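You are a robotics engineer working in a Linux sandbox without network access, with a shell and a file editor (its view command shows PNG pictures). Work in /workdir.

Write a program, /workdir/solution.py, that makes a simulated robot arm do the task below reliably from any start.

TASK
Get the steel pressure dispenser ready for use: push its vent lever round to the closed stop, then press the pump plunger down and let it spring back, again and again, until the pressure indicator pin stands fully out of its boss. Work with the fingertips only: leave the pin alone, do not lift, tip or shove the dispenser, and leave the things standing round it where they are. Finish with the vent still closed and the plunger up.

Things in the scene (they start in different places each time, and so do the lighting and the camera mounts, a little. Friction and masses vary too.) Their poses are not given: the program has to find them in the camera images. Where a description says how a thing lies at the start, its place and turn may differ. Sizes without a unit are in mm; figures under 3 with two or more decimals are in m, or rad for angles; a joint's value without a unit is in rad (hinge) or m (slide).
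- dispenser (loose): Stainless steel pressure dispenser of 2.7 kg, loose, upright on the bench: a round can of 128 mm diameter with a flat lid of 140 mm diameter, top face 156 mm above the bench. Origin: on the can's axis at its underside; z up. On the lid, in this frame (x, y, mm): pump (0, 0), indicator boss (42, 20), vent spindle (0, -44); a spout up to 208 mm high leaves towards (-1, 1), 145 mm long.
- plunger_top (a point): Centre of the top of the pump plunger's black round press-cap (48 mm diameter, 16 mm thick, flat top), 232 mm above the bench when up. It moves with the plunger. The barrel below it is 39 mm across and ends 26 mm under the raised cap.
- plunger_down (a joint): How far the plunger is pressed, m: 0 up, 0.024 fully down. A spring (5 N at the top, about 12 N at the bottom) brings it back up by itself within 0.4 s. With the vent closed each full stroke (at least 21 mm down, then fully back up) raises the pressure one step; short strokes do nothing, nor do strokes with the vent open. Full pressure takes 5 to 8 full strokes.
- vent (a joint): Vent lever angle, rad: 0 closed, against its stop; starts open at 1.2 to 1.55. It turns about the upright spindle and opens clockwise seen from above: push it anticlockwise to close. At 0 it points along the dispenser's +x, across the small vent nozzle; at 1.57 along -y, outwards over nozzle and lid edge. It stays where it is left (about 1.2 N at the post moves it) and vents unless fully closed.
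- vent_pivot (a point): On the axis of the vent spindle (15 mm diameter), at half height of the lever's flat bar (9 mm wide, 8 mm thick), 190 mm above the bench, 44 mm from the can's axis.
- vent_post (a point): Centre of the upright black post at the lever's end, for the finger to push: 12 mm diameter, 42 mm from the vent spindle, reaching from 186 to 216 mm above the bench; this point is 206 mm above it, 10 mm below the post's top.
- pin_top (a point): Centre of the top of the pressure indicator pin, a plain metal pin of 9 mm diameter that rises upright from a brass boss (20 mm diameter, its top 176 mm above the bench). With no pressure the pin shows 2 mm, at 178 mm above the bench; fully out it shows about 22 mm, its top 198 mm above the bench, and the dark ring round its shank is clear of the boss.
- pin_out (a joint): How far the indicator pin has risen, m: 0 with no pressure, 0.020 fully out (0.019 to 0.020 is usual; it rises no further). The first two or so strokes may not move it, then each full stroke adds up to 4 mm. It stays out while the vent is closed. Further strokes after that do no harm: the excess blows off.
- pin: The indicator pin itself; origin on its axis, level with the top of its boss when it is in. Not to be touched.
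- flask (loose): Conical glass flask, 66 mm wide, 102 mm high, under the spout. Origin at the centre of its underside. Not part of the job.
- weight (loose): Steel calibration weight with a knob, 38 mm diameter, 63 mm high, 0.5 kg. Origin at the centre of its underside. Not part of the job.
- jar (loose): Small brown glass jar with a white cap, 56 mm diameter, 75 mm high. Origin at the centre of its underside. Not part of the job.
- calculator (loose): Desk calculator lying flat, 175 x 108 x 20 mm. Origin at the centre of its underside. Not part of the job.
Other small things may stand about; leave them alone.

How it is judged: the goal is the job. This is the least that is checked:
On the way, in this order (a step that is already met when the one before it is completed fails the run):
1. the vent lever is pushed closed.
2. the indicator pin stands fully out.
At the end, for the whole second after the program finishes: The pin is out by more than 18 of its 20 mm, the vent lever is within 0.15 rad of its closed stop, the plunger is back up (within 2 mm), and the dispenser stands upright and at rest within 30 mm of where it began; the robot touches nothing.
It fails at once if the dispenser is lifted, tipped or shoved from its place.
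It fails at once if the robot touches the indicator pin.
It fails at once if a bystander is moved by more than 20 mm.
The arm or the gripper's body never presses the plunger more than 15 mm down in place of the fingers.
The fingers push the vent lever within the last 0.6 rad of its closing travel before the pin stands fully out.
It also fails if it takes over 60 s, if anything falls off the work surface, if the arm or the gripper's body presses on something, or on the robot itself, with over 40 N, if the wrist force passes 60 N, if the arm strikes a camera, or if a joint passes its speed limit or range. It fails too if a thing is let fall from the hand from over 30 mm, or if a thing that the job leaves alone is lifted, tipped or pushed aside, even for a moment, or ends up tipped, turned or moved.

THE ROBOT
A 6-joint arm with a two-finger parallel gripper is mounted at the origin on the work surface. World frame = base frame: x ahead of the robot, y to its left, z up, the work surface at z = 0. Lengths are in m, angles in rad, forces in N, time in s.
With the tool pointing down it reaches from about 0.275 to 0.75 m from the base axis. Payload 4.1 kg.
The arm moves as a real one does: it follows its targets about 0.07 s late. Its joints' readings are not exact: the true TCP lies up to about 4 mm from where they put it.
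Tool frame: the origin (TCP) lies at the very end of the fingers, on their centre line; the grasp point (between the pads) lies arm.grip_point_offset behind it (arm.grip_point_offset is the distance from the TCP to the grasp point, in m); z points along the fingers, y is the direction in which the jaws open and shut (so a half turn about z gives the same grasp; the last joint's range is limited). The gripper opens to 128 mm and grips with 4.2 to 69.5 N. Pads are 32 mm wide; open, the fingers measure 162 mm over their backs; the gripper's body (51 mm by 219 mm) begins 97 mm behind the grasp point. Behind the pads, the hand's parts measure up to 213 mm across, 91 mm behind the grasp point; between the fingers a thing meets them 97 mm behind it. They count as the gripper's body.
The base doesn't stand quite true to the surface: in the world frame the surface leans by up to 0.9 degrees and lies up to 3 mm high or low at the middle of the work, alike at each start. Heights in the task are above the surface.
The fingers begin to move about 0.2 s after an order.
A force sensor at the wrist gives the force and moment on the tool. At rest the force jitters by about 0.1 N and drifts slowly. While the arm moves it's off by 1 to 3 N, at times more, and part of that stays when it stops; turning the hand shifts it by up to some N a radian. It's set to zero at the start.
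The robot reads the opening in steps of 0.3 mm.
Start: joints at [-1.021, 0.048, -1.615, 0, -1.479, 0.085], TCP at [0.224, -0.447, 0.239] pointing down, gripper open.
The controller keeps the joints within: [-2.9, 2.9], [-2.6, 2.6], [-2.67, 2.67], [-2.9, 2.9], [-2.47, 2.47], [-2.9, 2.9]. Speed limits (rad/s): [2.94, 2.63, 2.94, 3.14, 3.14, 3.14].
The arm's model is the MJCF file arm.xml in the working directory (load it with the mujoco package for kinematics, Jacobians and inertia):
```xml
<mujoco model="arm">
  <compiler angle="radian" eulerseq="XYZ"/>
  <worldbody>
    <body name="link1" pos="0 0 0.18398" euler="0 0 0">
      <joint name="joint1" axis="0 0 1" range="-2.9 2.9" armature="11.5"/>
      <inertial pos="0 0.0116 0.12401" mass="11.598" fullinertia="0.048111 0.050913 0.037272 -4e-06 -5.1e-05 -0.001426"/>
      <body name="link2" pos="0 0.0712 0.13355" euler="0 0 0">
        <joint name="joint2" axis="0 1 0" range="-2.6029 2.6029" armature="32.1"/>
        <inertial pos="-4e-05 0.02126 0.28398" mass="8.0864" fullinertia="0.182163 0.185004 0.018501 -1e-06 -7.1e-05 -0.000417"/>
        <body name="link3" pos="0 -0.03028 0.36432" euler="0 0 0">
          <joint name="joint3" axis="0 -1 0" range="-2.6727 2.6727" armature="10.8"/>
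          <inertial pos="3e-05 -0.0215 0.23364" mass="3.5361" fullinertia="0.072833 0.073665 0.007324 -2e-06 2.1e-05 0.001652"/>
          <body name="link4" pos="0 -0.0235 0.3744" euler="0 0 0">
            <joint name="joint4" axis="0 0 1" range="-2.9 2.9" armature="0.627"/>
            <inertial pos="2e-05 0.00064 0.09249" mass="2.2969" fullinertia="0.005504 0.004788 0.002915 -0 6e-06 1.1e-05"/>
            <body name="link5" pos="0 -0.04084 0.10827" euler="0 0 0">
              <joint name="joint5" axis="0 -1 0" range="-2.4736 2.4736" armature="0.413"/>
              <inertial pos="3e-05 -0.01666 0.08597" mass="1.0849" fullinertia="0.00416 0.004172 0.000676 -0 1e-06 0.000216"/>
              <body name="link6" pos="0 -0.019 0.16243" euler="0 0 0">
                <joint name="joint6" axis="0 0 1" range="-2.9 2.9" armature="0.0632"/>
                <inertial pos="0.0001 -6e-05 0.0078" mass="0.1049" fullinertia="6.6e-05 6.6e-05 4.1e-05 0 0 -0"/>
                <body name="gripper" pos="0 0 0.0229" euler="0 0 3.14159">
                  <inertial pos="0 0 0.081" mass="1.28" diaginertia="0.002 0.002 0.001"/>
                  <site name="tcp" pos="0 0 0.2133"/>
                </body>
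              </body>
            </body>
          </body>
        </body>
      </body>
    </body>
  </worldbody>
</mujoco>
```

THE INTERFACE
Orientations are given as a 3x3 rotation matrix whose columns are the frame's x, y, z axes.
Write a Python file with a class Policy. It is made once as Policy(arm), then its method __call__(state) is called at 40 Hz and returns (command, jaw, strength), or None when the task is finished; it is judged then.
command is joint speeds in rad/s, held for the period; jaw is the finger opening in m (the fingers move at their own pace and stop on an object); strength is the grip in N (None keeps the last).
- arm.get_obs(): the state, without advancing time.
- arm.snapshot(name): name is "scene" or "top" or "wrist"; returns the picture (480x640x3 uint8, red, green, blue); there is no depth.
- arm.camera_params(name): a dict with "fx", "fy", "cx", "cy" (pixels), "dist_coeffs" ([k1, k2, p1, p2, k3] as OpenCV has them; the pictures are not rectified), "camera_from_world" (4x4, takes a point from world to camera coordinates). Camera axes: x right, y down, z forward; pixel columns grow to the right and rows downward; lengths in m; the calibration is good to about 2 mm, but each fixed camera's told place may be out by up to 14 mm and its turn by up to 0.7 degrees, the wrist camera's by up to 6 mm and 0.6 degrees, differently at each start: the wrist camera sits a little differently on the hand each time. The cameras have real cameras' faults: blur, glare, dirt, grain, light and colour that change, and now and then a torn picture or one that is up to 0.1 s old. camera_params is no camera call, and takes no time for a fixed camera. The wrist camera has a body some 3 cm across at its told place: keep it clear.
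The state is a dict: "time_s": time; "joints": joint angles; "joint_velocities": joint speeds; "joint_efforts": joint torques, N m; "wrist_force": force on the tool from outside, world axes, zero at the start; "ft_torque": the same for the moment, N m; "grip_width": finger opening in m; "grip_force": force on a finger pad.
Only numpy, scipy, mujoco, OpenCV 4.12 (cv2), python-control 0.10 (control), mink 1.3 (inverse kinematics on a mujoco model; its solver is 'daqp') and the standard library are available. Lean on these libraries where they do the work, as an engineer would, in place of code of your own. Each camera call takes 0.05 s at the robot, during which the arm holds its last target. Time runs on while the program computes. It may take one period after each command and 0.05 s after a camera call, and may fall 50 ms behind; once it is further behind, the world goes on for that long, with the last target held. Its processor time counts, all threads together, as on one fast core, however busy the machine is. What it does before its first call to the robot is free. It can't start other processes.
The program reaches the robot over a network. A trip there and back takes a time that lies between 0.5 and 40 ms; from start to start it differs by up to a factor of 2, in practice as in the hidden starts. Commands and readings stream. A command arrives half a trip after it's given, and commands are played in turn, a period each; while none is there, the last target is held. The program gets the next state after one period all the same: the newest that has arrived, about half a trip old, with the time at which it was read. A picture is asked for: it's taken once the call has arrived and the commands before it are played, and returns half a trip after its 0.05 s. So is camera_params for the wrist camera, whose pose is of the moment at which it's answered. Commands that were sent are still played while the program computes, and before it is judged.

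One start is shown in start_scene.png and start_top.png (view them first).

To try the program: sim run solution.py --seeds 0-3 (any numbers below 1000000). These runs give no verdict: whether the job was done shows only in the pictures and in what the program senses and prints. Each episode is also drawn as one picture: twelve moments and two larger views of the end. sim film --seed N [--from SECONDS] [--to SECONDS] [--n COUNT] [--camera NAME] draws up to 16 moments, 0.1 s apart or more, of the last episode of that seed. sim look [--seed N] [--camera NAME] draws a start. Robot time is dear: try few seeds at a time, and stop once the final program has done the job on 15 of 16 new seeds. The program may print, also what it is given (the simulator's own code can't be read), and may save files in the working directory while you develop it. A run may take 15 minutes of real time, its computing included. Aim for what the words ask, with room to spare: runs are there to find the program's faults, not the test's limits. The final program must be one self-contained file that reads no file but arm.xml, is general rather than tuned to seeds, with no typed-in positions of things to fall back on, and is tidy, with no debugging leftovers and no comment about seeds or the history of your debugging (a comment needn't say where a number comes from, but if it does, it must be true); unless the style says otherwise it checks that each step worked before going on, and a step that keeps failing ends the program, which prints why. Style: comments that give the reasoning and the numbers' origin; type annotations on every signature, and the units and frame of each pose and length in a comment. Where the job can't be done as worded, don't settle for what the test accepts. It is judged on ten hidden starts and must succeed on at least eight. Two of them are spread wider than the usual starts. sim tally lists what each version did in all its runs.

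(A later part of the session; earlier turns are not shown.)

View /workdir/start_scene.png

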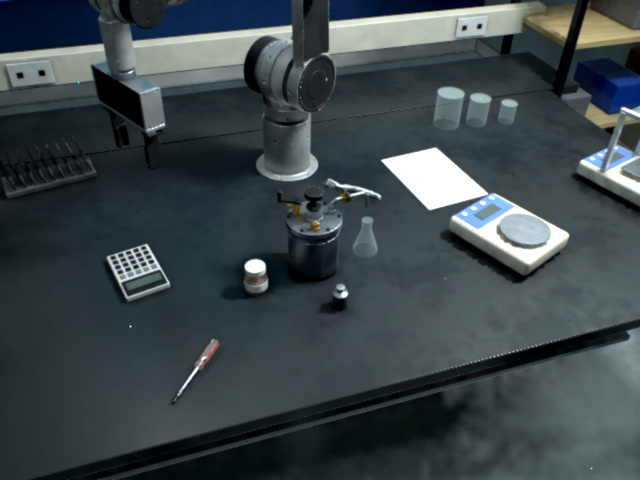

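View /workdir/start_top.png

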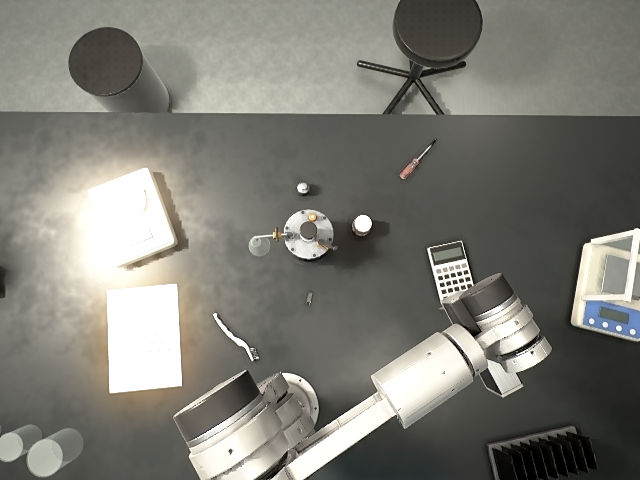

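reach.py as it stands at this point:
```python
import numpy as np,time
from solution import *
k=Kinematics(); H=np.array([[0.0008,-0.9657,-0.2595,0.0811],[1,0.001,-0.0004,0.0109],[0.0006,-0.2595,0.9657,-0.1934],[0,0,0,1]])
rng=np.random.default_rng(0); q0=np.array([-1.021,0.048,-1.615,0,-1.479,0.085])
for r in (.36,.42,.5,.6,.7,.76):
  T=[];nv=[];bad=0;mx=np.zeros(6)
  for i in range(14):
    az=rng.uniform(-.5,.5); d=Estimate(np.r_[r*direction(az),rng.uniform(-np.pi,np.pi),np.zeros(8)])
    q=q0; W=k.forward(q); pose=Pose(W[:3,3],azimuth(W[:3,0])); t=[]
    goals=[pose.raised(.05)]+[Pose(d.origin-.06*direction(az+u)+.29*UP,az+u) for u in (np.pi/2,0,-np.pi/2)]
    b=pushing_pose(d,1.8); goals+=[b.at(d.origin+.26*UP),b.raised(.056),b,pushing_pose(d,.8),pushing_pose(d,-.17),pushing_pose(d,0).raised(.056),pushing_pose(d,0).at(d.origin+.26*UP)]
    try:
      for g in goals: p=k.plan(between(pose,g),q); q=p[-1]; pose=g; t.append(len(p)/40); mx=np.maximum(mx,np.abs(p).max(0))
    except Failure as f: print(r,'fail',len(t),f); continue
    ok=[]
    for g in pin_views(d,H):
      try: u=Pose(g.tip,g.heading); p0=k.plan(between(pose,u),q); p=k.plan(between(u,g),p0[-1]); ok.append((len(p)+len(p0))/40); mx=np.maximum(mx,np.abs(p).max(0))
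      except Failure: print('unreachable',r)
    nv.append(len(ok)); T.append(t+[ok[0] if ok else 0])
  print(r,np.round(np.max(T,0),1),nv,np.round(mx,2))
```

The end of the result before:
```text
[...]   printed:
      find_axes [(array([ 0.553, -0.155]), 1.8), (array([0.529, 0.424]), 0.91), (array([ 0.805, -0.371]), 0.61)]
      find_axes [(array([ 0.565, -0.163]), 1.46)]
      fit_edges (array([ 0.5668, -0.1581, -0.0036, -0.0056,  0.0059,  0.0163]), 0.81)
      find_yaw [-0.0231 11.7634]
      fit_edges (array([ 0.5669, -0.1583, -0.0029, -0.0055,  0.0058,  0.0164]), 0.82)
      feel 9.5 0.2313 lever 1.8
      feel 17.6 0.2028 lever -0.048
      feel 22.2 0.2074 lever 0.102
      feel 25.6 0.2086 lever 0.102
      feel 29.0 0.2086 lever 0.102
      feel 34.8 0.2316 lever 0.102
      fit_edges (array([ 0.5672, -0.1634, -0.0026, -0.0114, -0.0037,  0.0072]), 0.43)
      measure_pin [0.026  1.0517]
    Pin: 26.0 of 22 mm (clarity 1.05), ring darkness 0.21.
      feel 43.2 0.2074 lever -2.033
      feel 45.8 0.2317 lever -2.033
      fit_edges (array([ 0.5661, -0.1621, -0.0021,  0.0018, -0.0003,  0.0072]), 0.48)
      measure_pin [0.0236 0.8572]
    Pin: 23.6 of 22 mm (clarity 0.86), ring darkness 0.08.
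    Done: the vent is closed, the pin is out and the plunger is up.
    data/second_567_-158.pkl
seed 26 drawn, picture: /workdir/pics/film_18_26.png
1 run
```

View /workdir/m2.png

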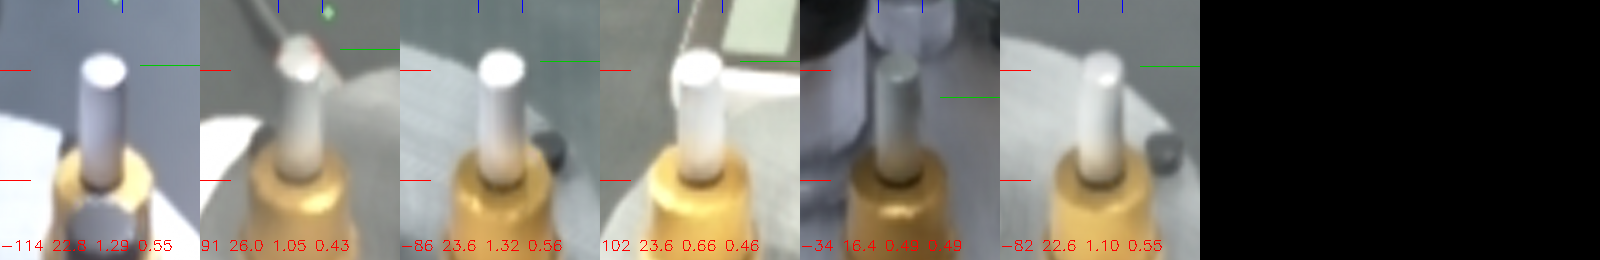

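```bash
cd /workdir; sed -n 1,85p solution.py; echo ......; sed -n '/^# -* kinematics/,$p' solution.py; python -m pyflakes solution.py; awk 'length>120' solution.py
```

```text
"""Close the pressure dispenser's vent, then pump until its indicator pin is fully out.

1. The top camera gives the dispenser's rough place. Three wrist pictures, the hand turned a
   quarter turn between them, give its pose and the wrist camera's mounting error together.
2. A light touch on the plunger's cap gives its height in the arm's own coordinates.
3. The shut fingertips push the lever's post round its arc until the wrist feels the stop.
4. They press the plunger; the first stroke feels for the bottom and the others repeat it.
5. A slanted wrist picture measures the pin. It only stays out while the vent is closed.

Lengths are in m, angles in rad, forces in N and times in s. "World" is the robot's base
frame. "Body" is the dispenser's frame: origin on its axis at the underside, z up.
"""
from __future__ import annotations

from dataclasses import dataclass
from typing import Any, Callable, Generator

import cv2
import mink
import mujoco
import numpy as np
from scipy.interpolate import CubicSpline
from scipy.optimize import least_squares
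from scipy.spatial.transform import Rotation

Array = np.ndarray
Steps = Generator[Array, None, Any]  # a motion: yields one joint target (rad) per period
Circle = tuple[Array, float, int, int]  # centre (body, m), radius (m), samples, +1 dark / -1 bright

cv2.setNumThreads(1)  # processor time counts over all threads, so more of them gain nothing

PERIOD = 0.025
TIME_LIMIT = 60.0
UP = np.array([0.0, 0.0, 1.0])

# The dispenser as the task describes it (body, m).
LID_RADIUS, LID_Z = 0.070, 0.156
CAP_RADIUS, CAP_Z = 0.024, 0.232
STROKE = 0.024
BOSS_TOP, BOSS_RADIUS = np.array([0.042, 0.020, 0.176]), 0.010
PIN_RADIUS = 0.0045
SPINDLE = np.array([0.0, -0.044, 0.0])
LEVER_LENGTH, POST_RADIUS = 0.042, 0.006
MOST_STROKES = 8

# Further landmarks, measured in wrist pictures (body, m): the lever's dark hub, the lid's six
# dark screws and, roughly, the brass valve on the spout.
HUB_TOP, HUB_RADIUS = SPINDLE + 0.196 * UP, 0.008
SCREWS = np.array([[0.0625 * np.cos(a), 0.0625 * np.sin(a), 0.159] for a in np.arange(6) * np.pi / 3 - 0.1])
SCREW_RADIUS = 0.0043
VALVE = np.array([-0.059, 0.059, 0.197])

# The hand (m, N).
JAW_OPEN, JAW_SHUT, GRIP = 0.128, 0.0, 40.0
FINGER_THICKNESS = 0.017  # half of 162 mm over the backs less the 128 mm opening
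FLANGE_TO_TIP = 0.21  # from arm.xml; taken as the lever arm of a side force about the sensor
WRIST_TO_TIP = 0.40  # from arm.xml, joint 5 to the TCP
UPRIGHT_REACH = 0.72  # a little inside the 0.75 m reach, to keep the elbow bent
JOINT_SPEEDS = np.array([1.3, 1.1, 1.3, 1.6, 1.6, 2.2])  # rad/s, at most 70 % of the limits
ARM_ACCELERATION = 3.0  # rad/s^2 for the three heavy joints, which ring after a harsher stop

# Fingertip heights (body z, m).
SURVEY_Z = 0.29  # the lid and its fittings fit into the wrist picture from here
CLEAR_Z = 0.26  # 28 mm over the cap, which is the dispenser's highest part
PUSH_Z = 0.204  # 10 mm over the lever's bar and 12 mm below the top of its post

# Lever angles (rad). The post starts at 1.55 at most, so the fingers come down 10 mm or more
# behind it. The stop is felt for within 5 mm of where the pictures put it.
LEVER_BEHIND, LEVER_DOUBT = 1.8, 0.12

# Contact thresholds (N), each over the reading taken just before.
CAP_FORCE = 3.0  # below the spring's 5 N preload
STOP_FORCE = 1.1  # on top of the lever's 1.2 N; the can was measured to slip at about 3.5 N
JAM_FORCE = 4.0  # twice what the swept lever takes, half what tips the can (26 N x 64 / 206 mm)
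BUMP_FORCE = 6.0  # twice the force sensor's usual error while the arm moves
BOTTOM_FORCE = 17.0  # 5 N more than the fully pressed spring

SHORT_OF_BOTTOM = 0.0012  # m that a stroke may end over the stop; it counts up to 3 mm over
PIN_OUT = (0.0205, 0.0245)  # m showing over the boss: 22 mm fully out, 18 to 19 mm one stroke short
RING_OUT = 0.16  # darkness of the line at the pin's foot; mere shading there gives up to 0.13


class Failure(Exception):
    """A step did not work; the message says why."""

......
# ---------------------------------------------------------------- kinematics

@dataclass
class Pose:
    """A pose of the hand, whose jaws always open along a level line."""

    tip: Array  # TCP (world, m)
    heading: float  # azimuth of tool x, which is the camera's side of the hand (world)
    tilt: float = 0.0  # from pointing down, the wrist leaning towards the heading

    def rotation(self) -> Array:
        """World from tool. Beyond the upright reach the fingers slant outwards a little."""
        excess = 0.015 * np.logaddexp(0.0, (radial(self.tip) - UPRIGHT_REACH) / 0.015)  # a ramp, no kink
        outwards = Rotation.from_rotvec(excess / WRIST_TO_TIP * direction(azimuth(self.tip) - np.pi / 2))
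        return (outwards * Rotation.from_euler("ZXY", [self.heading, np.pi, -self.tilt])).as_matrix()

    def at(self, tip: Array) -> Pose:
        """The same attitude with the TCP elsewhere (world, m)."""
        return Pose(tip, self.heading, self.tilt)

    def raised(self, height: float) -> Pose:
        """The same pose moved up by `height` (m)."""
        return self.at(self.tip + height * UP)


Path = Callable[[float], Pose]  # poses from 0 (start) to 1 (end)


def between(start: Pose, end: Pose) -> Path:
    """A path that is straight in cylinder coordinates, so it goes round the base and never dips.

    The heading is taken from the outward direction, which keeps the last joint in its range.
    """
    first, last = (np.array([radial(p.tip), azimuth(p.tip), p.tip[2], wrap(p.heading - azimuth(p.tip)), p.tilt])
                   for p in (start, end))

    def pose(share: float) -> Pose:
        distance, bearing, height, turn, tilt = first + share * (last - first)
        return Pose(distance * direction(bearing) + height * UP, bearing + turn, tilt)

    return pose


class Kinematics:
    """Forward and inverse kinematics of the arm's model."""

    def __init__(self) -> None:
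        self.configuration = mink.Configuration(mujoco.MjModel.from_xml_path("arm.xml"))
        self.task = mink.FrameTask("tcp", "site", position_cost=1.0, orientation_cost=0.3)
        self.limits = [mink.ConfigurationLimit(self.configuration.model, min_distance_from_limits=0.1)]

    def forward(self, joints: Array) -> Array:
        """World from tool (4 x 4, m)."""
        self.configuration.update(np.asarray(joints, float))
        return self.configuration.get_transform_frame_to_world("tcp", "site").as_matrix()

    def inverse(self, pose: Pose, near: Array) -> Array:
        """Joint angles for a pose, close to the angles `near`."""
        self.configuration.update(near)
        self.task.set_target(mink.SE3.from_rotation_and_translation(mink.SO3.from_matrix(pose.rotation()), pose.tip))
        for _ in range(20):
            if np.linalg.norm(self.task.compute_error(self.configuration)) < 2e-5:
                return self.configuration.q
            step = mink.solve_ik(self.configuration, [self.task], 1.0, "daqp", 1e-6, limits=self.limits)
            self.configuration.integrate_inplace(step, 1.0)
        raise Failure(f"the arm cannot reach {np.round(pose.tip, 3)}")

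    def plan(self, path: Path, joints: Array) -> tuple[Array, Array]:
        """Share of a path and joint target for each period, as fast as the joints should go."""
        shares, knots = np.linspace(0.0, 1.0, 13), [joints]
        for share in shares[1:]:
            knots.append(self.inverse(path(share), knots[-1]))
        spline = CubicSpline(shares, knots)
        clock = np.linspace(0.0, 1.0, 101)
        speeds = np.gradient(spline(ease(clock)), clock, axis=0)  # if the move took 1 s
        accelerations = np.gradient(speeds[:, :3], clock, axis=0)
        seconds = max(0.5, np.max(np.abs(speeds) / JOINT_SPEEDS), np.sqrt(np.abs(accelerations).max() / ARM_ACCELERATION))
        progress = ease(np.linspace(0.0, 1.0, int(np.ceil(seconds / PERIOD)) + 1)[1:])
        return progress, spline(progress)


def pushing_pose(dispenser: Estimate, angle: float) -> Pose:
    """The shut fingers with one's flat back against the lever's post, the lever at `angle`."""
    along = direction(-angle)
    tip = SPINDLE + LEVER_LENGTH * along - (POST_RADIUS + FINGER_THICKNESS) * np.cross(UP, along) + PUSH_Z * UP
    # Either finger will do: take the one that keeps the last joint nearer its middle.
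    midway = dispenser.yaw - LEVER_BEHIND / 2
    flip = np.pi if abs(wrap(midway - azimuth(dispenser.origin))) > np.pi / 2 else 0.0
    return Pose(dispenser.to_world(tip), dispenser.yaw - angle + flip)


def pin_views(dispenser: Estimate, tool_from_camera: Array) -> list[Pose]:
    """Slanted poses that centre the pin in the wrist picture, the best first.

    The arm reaches them from its left or right of the dispenser. From square on to the pin's
    side the pin stands against the bench and not the glaring lid. From more than about 120
    degrees round the cap hides it, and from the lever's side the closed post hides its foot.
    """
    pin = dispenser.to_world(BOSS_TOP + 0.010 * UP)
    outwards, pin_side = azimuth(dispenser.origin), dispenser.yaw + azimuth(BOSS_TOP)
    ranked = []
    for turn in np.r_[-2.3:-1.2:0.25, 2.3:1.2:-0.25]:
        degrees_round = np.degrees(wrap(outwards + turn - pin_side))
        if abs(degrees_round) > 120:
            continue
        pose = Pose(pin, outwards + turn, 0.7)  # with the camera's own slant, 55 degrees
        camera, ray = (pose.rotation() @ tool_from_camera[:3, column] for column in (3, 2))  # world
        tip_z = dispenser.origin[2] + CLEAR_Z + 0.010  # a slanted fingertip's edge hangs 10 mm lower
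        distance = (pin[2] - tip_z - camera[2]) / ray[2]
        pose = pose.at(pin - distance * ray - camera)
        if radial(pose.tip - WRIST_TO_TIP * pose.rotation()[:, 2]) < UPRIGHT_REACH + 0.04:  # the wrist is lower
            ranked.append((min(abs(degrees_round - 100), abs(degrees_round + 80)), pose))
    return [pose for _, pose in sorted(ranked, key=lambda view: view[0])]


# ---------------------------------------------------------------- the program

class Policy:
    """Runs the job as a generator of joint targets and turns these into joint speeds."""

    def __init__(self, arm: Any) -> None:
        self.arm = arm
        self.kinematics = Kinematics()
        self.state = arm.get_obs()
        self.target = np.array(self.state["joints"], float)
        world_from_tool = self.kinematics.forward(self.target)
        self.tool_from_camera = np.linalg.inv(arm.camera_params("wrist")["camera_from_world"] @ world_from_tool)
        self.pose = Pose(world_from_tool[:3, 3], azimuth(world_from_tool[:3, 0]))  # as commanded
        self.jaw = JAW_OPEN
        self.steps = self.run()

    def __call__(self, state: dict[str, Any]) -> tuple[Array, float, float] | None:
        self.state = state
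        target = next(self.steps, None)
        if target is None:
            return None
        speeds = (target - self.target) / PERIOD
        self.target = target
        return speeds, self.jaw, GRIP

    # ------------------------------------------------------------ sensing

    def tip_z(self) -> float:
        """Height of the TCP by the joint readings (world, m)."""
        return float(self.kinematics.forward(self.state["joints"])[2, 3])

    def load(self) -> Array:
        """Force on the fingertips while they point down (world, N), with the sensor's offset.

        The sideways part comes from the moment, which is much steadier than the force reading.
        """
        moment = self.state["ft_torque"]
        return np.array([-moment[1] / FLANGE_TO_TIP, moment[0] / FLANGE_TO_TIP, self.state["wrist_force"][2]])

    def time_left(self) -> float:
        return TIME_LIMIT - self.state["time_s"]

    def picture(self, camera: str) -> Picture:
        frames = [self.arm.snapshot(camera) for _ in range(3)]
        return Picture(frames, self.arm.camera_params(camera))

    # ------------------------------------------------------------ motions

    def hold(self, seconds: float) -> Steps:
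        """Stand still; returns the load at the end, averaged over 0.1 s."""
        loads = []
        for _ in range(round(seconds / PERIOD)):
            yield self.target
            loads.append(self.load())
        return np.mean(loads[-4:], axis=0)

    def travel(self, goal: Pose) -> Steps:
        """Move through free space."""
        path = between(self.pose, goal)
        for share, joints in zip(*self.kinematics.plan(path, self.target)):
            self.pose = path(share)
            yield joints
        self.pose = goal

    def step_to(self, pose: Pose) -> Array:
        """The joint target of the next period."""
        joints = self.kinematics.inverse(pose, self.target)
        self.pose = pose
        return joints

    def follow(self, path: Path, seconds: float, blocked: Callable[[], bool] = lambda: False) -> Steps:
        """Follow a path smoothly; returns False if `blocked` ended the move early."""
        for share in np.linspace(0.0, 1.0, round(seconds / PERIOD) + 1)[1:]:
            if blocked():
                return False
            yield self.step_to(path(ease(share)))
        return True

    def move(self, goal: Pose, seconds: float) -> Steps:
        """Make a short move in a given time."""
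        yield from self.follow(between(self.pose, goal), seconds)

    def feel(self, path: Path, seconds: float, met: Callable[[], bool]) -> Steps:
        """Creep along a path until `met` holds and still does after a pause, as noise would not.

        Returns the TCP's height (world, m) at the moment of meeting, or None at the path's end.
        """
        for share in np.linspace(0.0, 1.0, round(seconds / PERIOD) + 1)[1:]:
            if met():
                height = self.tip_z()
                yield from self.hold(0.15)
                if met():
                    return height
            yield self.step_to(path(share))
        return None

    def stand_upright(self) -> Steps:
        """Undo any tilt before a turn: tilted outwards, the wrist would be out of reach."""
        if self.pose.tilt != 0.0:
            yield from self.travel(Pose(self.pose.tip, self.pose.heading))

    def rise(self, dispenser: Estimate) -> Steps:
        """Go straight up, clear of the dispenser."""
        yield from self.travel(self.pose.raised(dispenser.origin[2] + CLEAR_Z - self.pose.tip[2]))

    def hover(self, pose: Pose, dispenser: Estimate) -> Steps:
        """Bring the shut fingers over a pose, clear of the dispenser."""
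        self.jaw = JAW_SHUT
        yield from self.stand_upright()
        yield from self.travel(pose.raised(dispenser.origin[2] + CLEAR_Z - pose.tip[2]))
        for _ in range(round(2.0 / PERIOD)):
            if self.state["grip_width"] < 0.002:
                return
            yield self.target
        raise Failure("the fingers did not shut")

    def look(self, pose: Pose) -> Steps:
        """Returns a wrist picture from a pose, taken once the arm has stopped ringing."""
        self.jaw = JAW_OPEN
        yield from self.travel(pose)
        yield from self.hold(0.35)
        return self.picture("wrist")

    # ------------------------------------------------------------ steps of the job

    def survey(self, axis: Array) -> Steps:
        """Returns the dispenser's Estimate if it stands near `axis` (world, m), or else None."""
        window = np.arange(-0.13, 0.13, 0.002)  # m round the axis
        pictures, found = [], False
        for turn in (np.pi / 2, 0.0, -np.pi / 2):
            heading = azimuth(axis) + turn  # the TCP 60 mm back puts the camera about over the axis
            pictures.append((yield from self.look(Pose(axis - 0.06 * direction(heading) + SURVEY_Z * UP, heading))))
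            if not found:  # glare may spoil one view
                (place, score), = find_axes(pictures[-1], axis[0] + window, axis[1] + window, 1)
                if score > 0.9:  # the dispenser scores about 1.5
                    axis, found = place, True
        if not found:
            return None
        dispenser, _ = fit_edges(pictures, Estimate(np.r_[axis, np.zeros(9)]), ROUND_PARTS, (20, 10, 5))
        dispenser.values[3], lead = find_yaw(pictures, dispenser)
        dispenser, share = fit_edges(pictures, dispenser, ALL_PARTS, (5, 3))
        return dispenser if share > 0.4 and lead > 3.0 else None  # good fits give about 0.8 and 12

    def locate(self) -> Steps:
        """Returns the dispenser's Estimate, trying the top camera's best guesses in turn."""
        ahead, sideways = np.arange(0.25, 0.85, 0.003), np.arange(-0.5, 0.5, 0.003)  # world, m
        guesses = find_axes(self.picture("top"), ahead, sideways, 3)
        yield from self.travel(self.pose.raised(SURVEY_Z - self.pose.tip[2]))
        for axis, _ in guesses:
            dispenser = yield from self.survey(axis)
            if dispenser is not None:
                return dispenser
        raise Failure("the dispenser was not found in the pictures")

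    def touch_cap(self, dispenser: Estimate) -> Steps:
        """Correct the estimate's height by a light touch on the plunger's cap."""
        cap = pushing_pose(dispenser, LEVER_BEHIND).at(dispenser.to_world(CAP_Z * UP))
        doubt = 0.010  # m; bench and arm together may be out by 7 mm
        yield from self.hover(cap, dispenser)
        yield from self.move(cap.raised(doubt), 0.5)
        rest = yield from self.hold(0.25)
        height = yield from self.feel(between(self.pose, cap.raised(-doubt)), 2 * doubt / 0.012,  # 12 mm/s
                                      lambda: (self.load() - rest)[2] > CAP_FORCE)
        yield from self.rise(dispenser)
        if height is None:
            raise Failure("the fingers did not meet the plunger's cap")
        dispenser.values[2] += height - cap.tip[2]

    def push_lever(self, dispenser: Estimate) -> Steps:
        """Sweep the lever's whole arc; returns whether its stop was felt where it should be."""
        def arc(start: float, end: float) -> Path:
            return lambda u: pushing_pose(dispenser, start + u * (end - start))

        def angle() -> float:
            return wrap(pushing_pose(dispenser, 0.0).heading - self.pose.heading)

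        def resistance() -> float:
            return float((rest - self.load()) @ direction(dispenser.yaw - angle() + np.pi / 2))

        behind = pushing_pose(dispenser, LEVER_BEHIND)
        yield from self.hover(behind, dispenser)
        rest = yield from self.hold(0.2)
        closed = False
        if (yield from self.follow(between(self.pose, behind), 1.1, lambda: (self.load() - rest)[2] > BUMP_FORCE)):
            rest = yield from self.hold(0.2)
            if (yield from self.follow(arc(LEVER_BEHIND, LEVER_DOUBT), 2.4, lambda: resistance() > JAM_FORCE)):
                rest = yield from self.hold(0.15)  # turning the hand has shifted the sensor's offset
                # At 2.5 mm/s the arm's lag adds only about 0.3 mm of travel after the stop is felt.
                met = yield from self.feel(arc(LEVER_DOUBT, -LEVER_DOUBT), 2 * LEVER_DOUBT * LEVER_LENGTH / 0.0025,
                                           lambda: resistance() > STOP_FORCE)
                closed = met is not None and angle() < LEVER_DOUBT / 2
            yield from self.follow(arc(angle(), angle() + 0.15), 0.5)  # off the post before rising
        yield from self.rise(dispenser)
        return closed

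    def close_vent(self, dispenser: Estimate) -> Steps:
        """Close the vent, with one more try after a fresh look; returns the latest Estimate."""
        yield from self.touch_cap(dispenser)
        if (yield from self.push_lever(dispenser)):
            return dispenser
        dispenser = yield from self.survey(dispenser.origin * [1, 1, 0])
        if dispenser is None:
            raise Failure("the vent did not close, and the dispenser was not found again")
        yield from self.touch_cap(dispenser)
        if not (yield from self.push_lever(dispenser)):
            raise Failure("the vent lever's stop was not felt where it should be, in two tries")
        return dispenser

    def pump(self, dispenser: Estimate, strokes: int) -> Steps:
        """Make full strokes, checking the depth of each and that the plunger comes back up."""
        def pressed(distance: float) -> Pose:
            """`distance` (m) down the plunger's own axis, so the cap isn't dragged sideways."""
            return Pose(dispenser.to_world((CAP_Z - distance) * UP), self.pose.heading)

        def depth() -> float:
            return float(pressed(0.0).tip[2] - self.tip_z())

        def force() -> float:
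            return float((self.load() - rest)[2])

        def deep() -> bool:
            return depth() > bottom - SHORT_OF_BOTTOM or force() > BOTTOM_FORCE

        free, beyond = -0.004, STROKE + 0.007  # depths (m); the arm gives up to 3 mm under load
        yield from self.hover(pressed(0.0), dispenser)
        yield from self.move(pressed(free), 0.6)
        rest = yield from self.hold(0.2)
        yield from self.follow(between(self.pose, pressed(STROKE - 0.003)), 0.8, lambda: force() > BOTTOM_FORCE)
        height = yield from self.feel(between(self.pose, pressed(beyond)), 2.0, lambda: force() > BOTTOM_FORCE)  # 5 mm/s
        bottom = np.inf if height is None else pressed(0.0).tip[2] - height
        if abs(bottom - STROKE) > 0.0025:
            raise Failure("the plunger's lower stop was not felt 24 mm down")

        full, short = 1, 0
        while full < strokes:
            yield from self.move(pressed(free), 0.6)
            rest = yield from self.hold(0.125)  # the sensor's offset wanders from stroke to stroke
            released = depth() < -0.001
            yield from self.move(pressed(bottom), 0.75)
            yield from self.hold(0.1)
            if not deep():  # friction in the joints may leave the fingers a millimetre short
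                yield from self.feel(between(self.pose, pressed(beyond)), 1.0, deep)
            if released and depth() > bottom - 0.002 and force() > CAP_FORCE:
                full += 1
            else:
                short += 1
            if short == 3:
                raise Failure("three strokes did not take the plunger fully up and down")

        # The spring keeps the cap on the fingers, so they part at the height it comes back to.
        yield from self.move(pressed(0.004), 0.5)
        parted = yield from self.feel(between(self.pose, pressed(free)), 0.5, lambda: force() < CAP_FORCE)
        yield from self.rise(dispenser)
        if parted is None or parted < pressed(0.002).tip[2]:
            raise Failure("the plunger did not spring back up")

    def pin_is_out(self, dispenser: Estimate, view: Pose) -> Steps:
        """Returns whether the pin is seen fully out, by its height or by its dark ring.

        Either will do, as plain steel against steel may show no outline, and blur no ring.
        """
        self.jaw = JAW_OPEN
        yield from self.travel(Pose(view.tip, view.heading))
        picture = yield from self.look(view)
        seen, share = fit_edges([picture], dispenser, ALL_PARTS, (14, 7, 3))
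        (height, clarity), ring = measure_pin(picture, seen), measure_ring(picture, seen)
        print(f"Pin: {1000 * height:.1f} of 22 mm (clarity {clarity:.2f}), ring darkness {ring:.2f}.")
        aligned = share > 0.3  # about 0.5 is usual: from this slant many outline points are hidden
        return aligned and ((PIN_OUT[0] < height < PIN_OUT[1] and clarity > 0.6) or ring > RING_OUT)

    def job(self) -> Steps:
        dispenser = yield from self.locate()
        dispenser = yield from self.close_vent(dispenser)
        views = pin_views(dispenser, self.tool_from_camera)
        # Spare strokes do no harm and a look takes as long as three, so the most that can be
        # needed come first. A second round makes two more and looks from another side.
        for strokes, choice in ((MOST_STROKES, 0), (2, 2)):
            yield from self.pump(dispenser, strokes)
            if not views:
                raise Failure("the pumping is done, but no view of the pin is in reach to check it")
            if (yield from self.pin_is_out(dispenser, views[min(choice, len(views) - 1)])):
                print("Done: the vent is closed, the pin is out and the plunger is up.")
                return
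            if self.time_left() < 15.0:  # what a second round takes
                break
        raise Failure("the pin was not seen fully out after pumping")

    def run(self) -> Steps:
        """The job; if it fails or time runs out, says why and lifts the fingers clear."""
        try:
            for target in self.job():
                yield target
                if self.time_left() < 2.5:
                    raise Failure("time ran out")
        except Failure as failure:
            print(f"Stopped: {failure}.")
            yield from self.hold(0.2)
            if self.pose.tip[2] < CLEAR_Z:
                yield from self.travel(self.pose.raised(CLEAR_Z - self.pose.tip[2]))
        yield from self.hold(0.1)
        seconds = max(0.5, np.max(np.abs(speeds) / JOINT_SPEEDS), np.sqrt(np.abs(accelerations).max() / ARM_ACCELERATION))
        height = yield from self.feel(between(self.pose, pressed(beyond)), 2.0, lambda: force() > BOTTOM_FORCE)  # 5 mm/s
```

```bash
cd /workdir; python - <<'E'
s=open('solution.py').read()
def rep(a,b):
    global s
    assert s.count(a)==1,a
    s=s.replace(a,b)
rep("np.max(np.abs(speeds) / JOINT_SPEEDS), np.sqrt(","np.max(np.abs(speeds) / JOINT_SPEEDS),\n                      np.sqrt(")
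rep("pressed(beyond)), 2.0, lambda: force() > BOTTOM_FORCE)  # 5 mm/s","pressed(beyond)), 2.0,  # 5 mm/s\n                                      lambda: force() > BOTTOM_FORCE)")
rep("        ahead, sideways = np.arange(0.25, 0.85, 0.003), np.arange(-0.5, 0.5, 0.003)  # world, m\n","        # The bench in front of the arm (world, m), in cells of about one pixel.\n        ahead, sideways = np.arange(0.3, 0.85, 0.003), np.arange(-0.5, 0.5, 0.003)\n")
rep("    def time_left(self) -> float:\n",'    def time_left(self) -> float:\n        """Seconds until the time limit."""\n')
rep("    def picture(self, camera: str) -> Picture:\n",'    def picture(self, camera: str) -> Picture:\n        """A picture merged from three frames; the arm must be at rest."""\n')
rep("    def job(self) -> Steps:\n",'    def job(self) -> Steps:\n        """The steps in order; each raises Failure if it does not work."""\n')
rep("# m that a stroke may end over the stop; it counts up to 3 mm over","# m over the stop at which a stroke is deep enough; 3 mm would count")
open('solution.py','w').write(s)
E
cat > reach.py <<'E'
import numpy as np
from solution import *
k=Kinematics(); H=np.array([[0.0008,-0.9657,-0.2595,0.0811],[1,0.001,-0.0004,0.0109],[0.0006,-0.2595,0.9657,-0.1934],[0,0,0,1]])
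q0=np.array([-1.021,0.048,-1.615,0,-1.479,0.085])
for r,az in ((.36,-.5),(.42,.6),(.6,0),(.76,.2)):
  mx=np.zeros(6); nv=[]; T=0
  for rel in list(np.arange(-3,3.2,.5))+[.9+s*np.pi/2+e for s in(-1,1) for e in(-.01,.01)]:
    d=Estimate(np.r_[r*direction(az),az+rel,np.zeros(8)]); q=q0; W=k.forward(q); pose=Pose(W[:3,3],azimuth(W[:3,0])); t=0
    goals=[pose.raised(.05)]+[Pose(d.origin-.06*direction(az+u)+.29*UP,az+u) for u in (np.pi/2,0,-np.pi/2)]
    b=pushing_pose(d,1.8); goals+=[b.at(d.origin+.26*UP),b.raised(.056),b,pushing_pose(d,.8),pushing_pose(d,-.12),pushing_pose(d,0).raised(.056),pushing_pose(d,0).at(d.origin+.26*UP)]
    V=pin_views(d,H); nv.append(len(V))
    for v in (V[0],V[min(2,len(V)-1)]): u=Pose(v.tip,v.heading); goals+=[u,v,u,u.at(d.origin+.26*UP)]
    try:
      for g in goals: p=k.plan(between(pose,g),q)[1]; q=p[-1]; pose=g; t+=len(p)/40; mx=np.maximum(mx,np.abs(p).max(0))
    except Failure as f: print(r,rel,f)
    T=max(T,t)
  print(r,min(nv),round(T,1),np.round(mx,2))
E
python reach.py && sim run solution.py --seeds 1000-1007
```

```text
0.36 5 23.1 [1.57 0.83 2.43 0.7  1.95 2.67]
0.42 5 23.2 [1.65 0.68 2.37 0.7  1.95 2.66]
0.6 4 22.0 [1.02 0.78 2.08 0.74 2.06 2.64]
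0.76 3 24.1 [1.02 0.84 1.7  0.75 1.74 2.62]
seed 1000: ran (40.08 s, 0.4 s of it while the program computed)
  peaks (forces smoothed over 0.04 s; joint_speed as a share of its limit): {'wrist_N': 18.99, 'joint_speed': 0.69}
  printed:
    Pin: 23.6 of 22 mm (clarity 1.35), ring darkness 0.20.
    Done: the vent is closed, the pin is out and the plunger is up.
seed 1001: ran (38.88 s, 0.45 s of it while the program computed)
  peaks (forces smoothed over 0.04 s; joint_speed as a share of its limit): {'wrist_N': 18.95, 'joint_speed': 0.69}
  printed:
    Pin: 23.2 of 22 mm (clarity 1.42), ring darkness 0.42.
    Done: the vent is closed, the pin is out and the plunger is up.
seed 1002: ran (38.08 s, 0.4 s of it while the program computed)
  peaks (forces smoothed over 0.04 s; joint_speed as a share of its limit): {'wrist_N': 19.53, 'joint_speed': 0.69}
  printed:
    Pin: 23.8 of 22 mm (clarity 0.75), ring darkness 0.24.
    Done: the vent is closed, the pin is out and the plunger is up.
seed 1003: ran (39.27 s, 0.51 s of it while the program computed)
  peaks (forces smoothed over 0.04 s; joint_speed as a share of its limit): {'wrist_N': 18.75, 'joint_speed': 0.69}
  printed:
    Pin: 22.8 of 22 mm (clarity 1.16), ring darkness 0.08.
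    Done: the vent is closed, the pin is out and the plunger is up.
seed 1004: ran (40.39 s, 0.67 s of it while the program computed)
  peaks (forces smoothed over 0.04 s; joint_speed as a share of its limit): {'wrist_N': 19.27, 'joint_speed': 0.69}
  printed:
    Pin: 4.4 of 22 mm (clarity 0.74), ring darkness 0.44.
    Done: the vent is closed, the pin is out and the plunger is up.
seed 1005: ran (41.26 s, 0.64 s of it while the program computed)
  peaks (forces smoothed over 0.04 s; joint_speed as a share of its limit): {'wrist_N': 19.54, 'joint_speed': 0.69}
  printed:
    Pin: 22.8 of 22 mm (clarity 1.10), ring darkness 0.22.
    Done: the vent is closed, the pin is out and the plunger is up.
seed 1006: ran (38.8 s, 0.4 s of it while the program computed)
  peaks (forces smoothed over 0.04 s; joint_speed as a share of its limit): {'wrist_N': 19.6, 'joint_speed': 0.69}
  printed:
    Pin: 22.0 of 22 mm (clarity 1.54), ring darkness 0.20.
    Done: the vent is closed, the pin is out and the plunger is up.
seed 1007: ran (39.5 s, 0.7 s of it while the program computed)
  peaks (forces smoothed over 0.04 s; joint_speed as a share of its limit): {'wrist_N': 19.84, 'joint_speed': 0.68}
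  printed:
    Pin: 22.8 of 22 mm (clarity 1.31), ring darkness 0.40.
    Done: the vent is closed, the pin is out and the plunger is up.
seed 1000 drawn, picture: /workdir/pics/film_26_1000.png
seed 1001 drawn, picture: /workdir/pics/film_26_1001.png
seed 1002 drawn, picture: /workdir/pics/film_26_1002.png
seed 1003 drawn, picture: /workdir/pics/film_26_1003.png
seed 1004 drawn, picture: /workdir/pics/film_26_1004.png
seed 1005 drawn, picture: /workdir/pics/film_26_1005.png
seed 1006 drawn, picture: /workdir/pics/film_26_1006.png
seed 1007 drawn, picture: /workdir/pics/film_26_1007.png
8 run
```

```bash
cd /workdir; cat > ends.py <<'E'
import sys,cv2,numpy as np
t=[]
for f in sys.argv[1:]:
    im=cv2.imread(f); w=cv2.resize(cv2.rotate(im[775:1035,170:430],cv2.ROTATE_180),None,fx=1.85,fy=1.85,interpolation=cv2.INTER_CUBIC)
    cv2.putText(w,f.split('_')[-1][:-4],(5,22),0,.7,(0,0,255),2); t.append(w)
cv2.imwrite('m.png',np.vstack([np.hstack(t[i:i+4]) for i in range(0,len(t),4)]))
E
python ends.py pics/film_26_100*.png; sim tally
```

View /workdir/m.png

```text
version 1, probe0.py: 1 runs, on seeds 0; peak wrist force 0 N, highest fall 0 mm, largest shift of a thing to be left alone 0 mm
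version 2, probe1.py: 3 runs, on seeds 0,6,11; peak wrist force 3 N, highest fall 0 mm, largest shift of a thing to be left alone 0 mm
version 3, dev.py: 3 runs, on seeds 0,3,6; peak wrist force 21 N, highest fall 0 mm, largest shift of a thing to be left alone 0 mm
version 4, dev.py: 4 runs, on seeds 1-2,9,18; peak wrist force 22 N, highest fall 0 mm, largest shift of a thing to be left alone 1 mm
version 5, dev.py: 4 runs, on seeds 20,36,43,56; peak wrist force 20 N, highest fall 0 mm, largest shift of a thing to be left alone 0 mm
version 6, dev.py: 2 runs, on seeds 15,26; peak wrist force 39 N, highest fall 0 mm, largest shift of a thing to be left alone 1 mm
version 7, dev.py: 1 runs, on seeds 26; peak wrist force 19 N, highest fall 0 mm, largest shift of a thing to be left alone 0 mm
version 8, solution.py as it stands: 8 runs, on seeds 1000-1007; peak wrist force 20 N, highest fall 0 mm, largest shift of a thing to be left alone 0 mm
```

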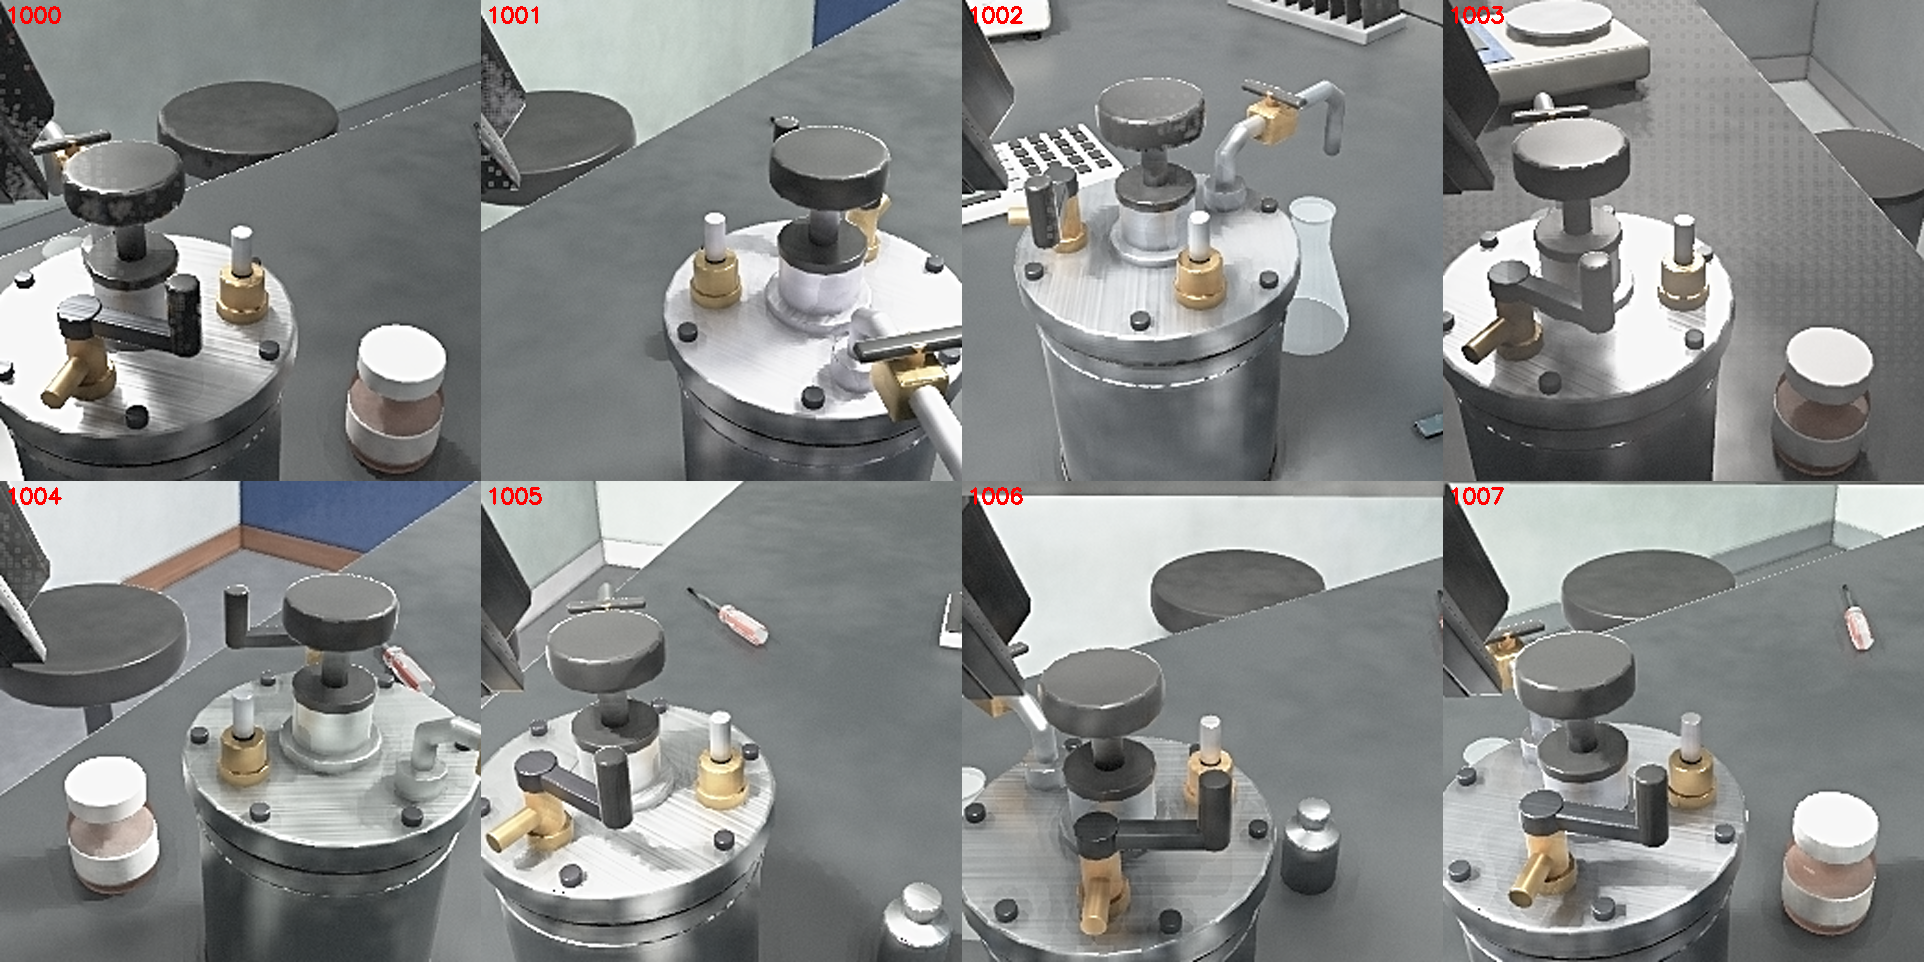

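```bash
cd /workdir; sim run solution.py --seeds 1008-1015 | tee last.txt; python ends.py $(grep -o '/workdir/pics/film.*png' last.txt); sim tally | tail -1
```

View /workdir/m.png

```text
seed 1008: ran (39.56 s, 0.53 s of it while the program computed)
  peaks (forces smoothed over 0.04 s; joint_speed as a share of its limit): {'wrist_N': 19.95, 'joint_speed': 0.69}
  printed:
    Pin: 22.6 of 22 mm (clarity 1.12), ring darkness 0.22.
    Done: the vent is closed, the pin is out and the plunger is up.
seed 1009: ran (39.78 s, 0.66 s of it while the program computed)
  peaks (forces smoothed over 0.04 s; joint_speed as a share of its limit): {'wrist_N': 19.26, 'joint_speed': 0.69}
  printed:
    Pin: 8.0 of 22 mm (clarity 0.72), ring darkness 0.40.
    Done: the vent is closed, the pin is out and the plunger is up.
seed 1010: ran (38.76 s, 0.43 s of it while the program computed)
  peaks (forces smoothed over 0.04 s; joint_speed as a share of its limit): {'wrist_N': 18.95, 'joint_speed': 0.69}
  printed:
    Pin: 23.6 of 22 mm (clarity 1.22), ring darkness 0.38.
    Done: the vent is closed, the pin is out and the plunger is up.
seed 1011: ran (40.98 s, 0.56 s of it while the program computed)
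  peaks (forces smoothed over 0.04 s; joint_speed as a share of its limit): {'wrist_N': 19.74, 'joint_speed': 0.7}
  printed:
    Pin: 16.2 of 22 mm (clarity 0.82), ring darkness 0.42.
    Done: the vent is closed, the pin is out and the plunger is up.
seed 1012: ran (39.32 s, 0.56 s of it while the program computed)
  peaks (forces smoothed over 0.04 s; joint_speed as a share of its limit): {'wrist_N': 19.46, 'joint_speed': 0.69}
  printed:
    Pin: 23.8 of 22 mm (clarity 1.29), ring darkness 0.35.
    Done: the vent is closed, the pin is out and the plunger is up.
seed 1013: ran (40.51 s, 0.5 s of it while the program computed)
  peaks (forces smoothed over 0.04 s; joint_speed as a share of its limit): {'wrist_N': 19.28, 'joint_speed': 0.69}
  printed:
    Pin: 24.2 of 22 mm (clarity 0.67), ring darkness 0.01.
    Done: the vent is closed, the pin is out and the plunger is up.
seed 1014: ran (39.11 s, 0.62 s of it while the program computed)
  peaks (forces smoothed over 0.04 s; joint_speed as a share of its limit): {'wrist_N': 19.74, 'joint_speed': 0.69}
  printed:
    Pin: 22.8 of 22 mm (clarity 1.22), ring darkness 0.42.
    Done: the vent is closed, the pin is out and the plunger is up.
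seed 1015: ran (41.11 s, 0.68 s of it while the program computed)
  peaks (forces smoothed over 0.04 s; joint_speed as a share of its limit): {'wrist_N': 20.46, 'joint_speed': 0.69}
  printed:
    Pin: 22.4 of 22 mm (clarity 0.84), ring darkness 0.41.
    Done: the vent is closed, the pin is out and the plunger is up.
seed 1008 drawn, picture: /workdir/pics/film_34_1008.png
seed 1009 drawn, picture: /workdir/pics/film_34_1009.png
seed 1010 drawn, picture: /workdir/pics/film_34_1010.png
seed 1011 drawn, picture: /workdir/pics/film_34_1011.png
seed 1012 drawn, picture: /workdir/pics/film_34_1012.png
seed 1013 drawn, picture: /workdir/pics/film_34_1013.png
seed 1014 drawn, picture: /workdir/pics/film_34_1014.png
seed 1015 drawn, picture: /workdir/pics/film_34_1015.png
8 run
version 8, solution.py as it stands: 16 runs, on seeds 1000-1015; peak wrist force 20 N, highest fall 0 mm, largest shift of a thing to be left alone 1 mm
```

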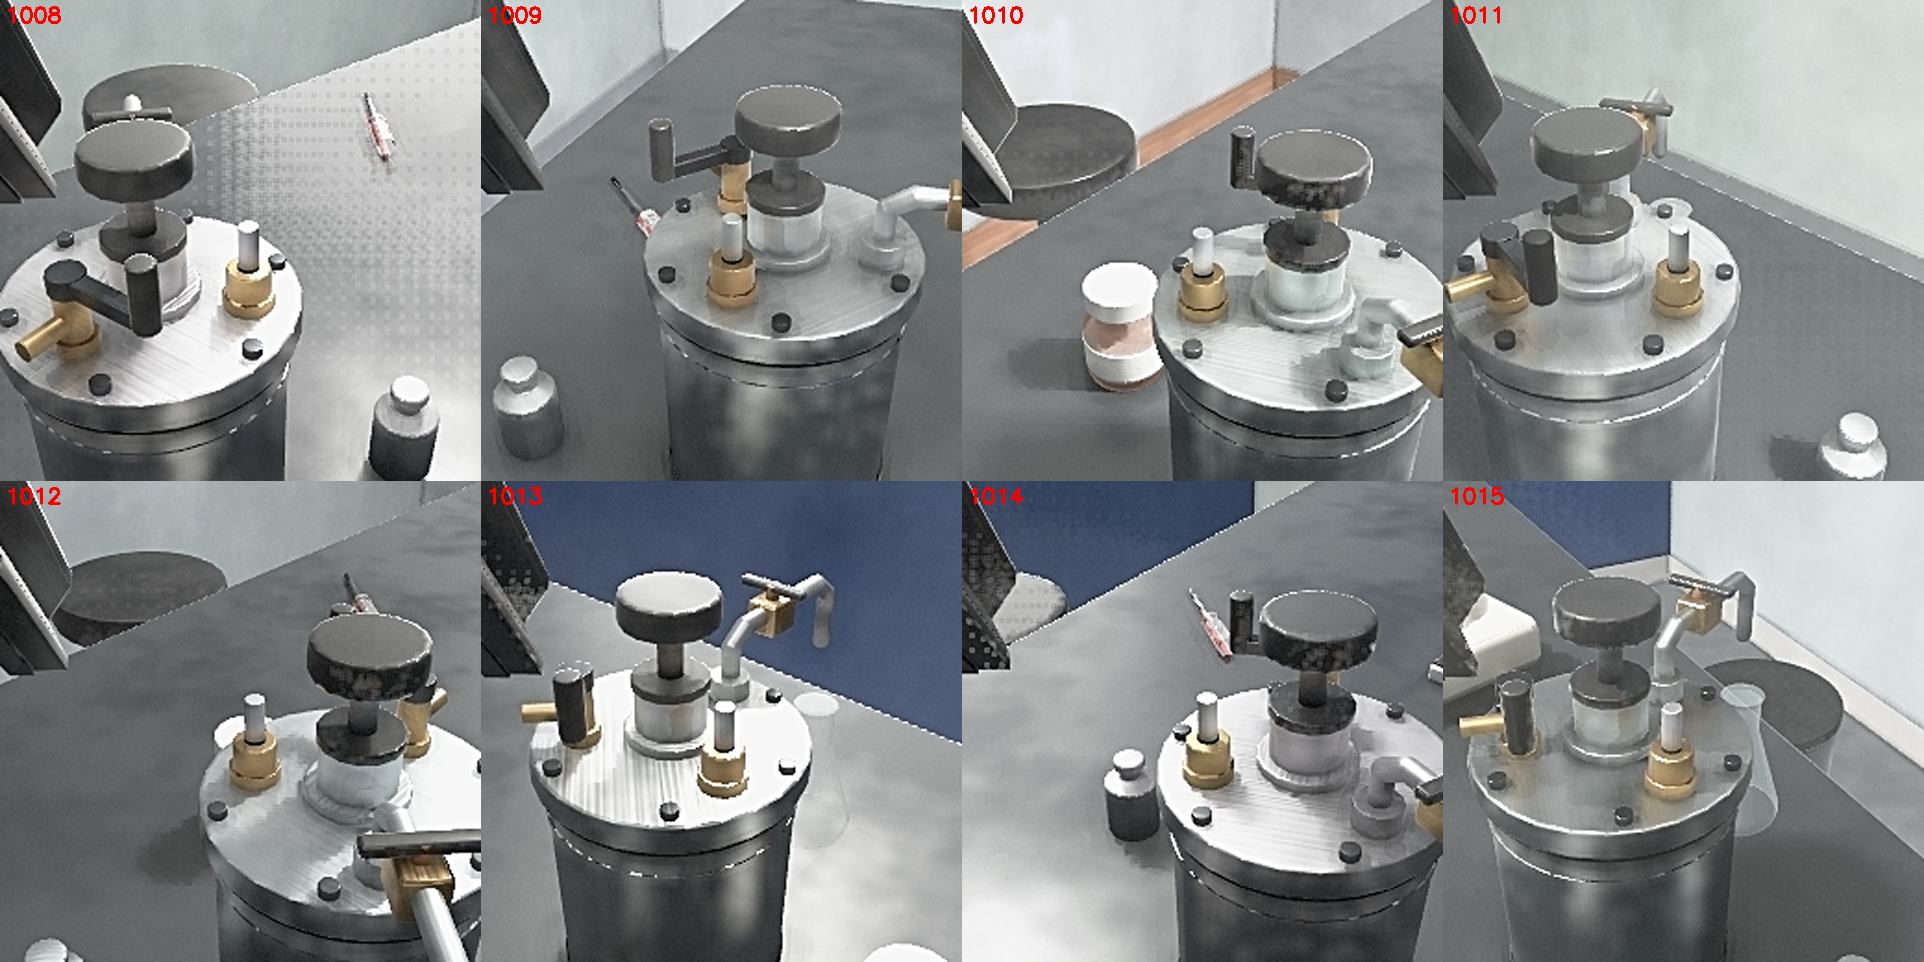

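```bash
cd /workdir; rm -rf data __pycache__ probe0.py probe1.py coarse.py show.py showr.py plot.py fit0.py hooks.py explore.py partial.py dev.py zoom.py ring.py reach.py ends.py last.txt m.png m2.png m3.png o-64.png o15.png o28.png; ls; grep -n -i -E "seed|pickle|imwrite|open\(" solution.py; sim tally | tail -1
```

```text
arm.xml
pics
solution.py
start_scene.png
start_top.png
version 8, solution.py as it stands: 16 runs, on seeds 1000-1015; peak wrist force 20 N, highest fall 0 mm, largest shift of a thing to be left alone 1 mm
```

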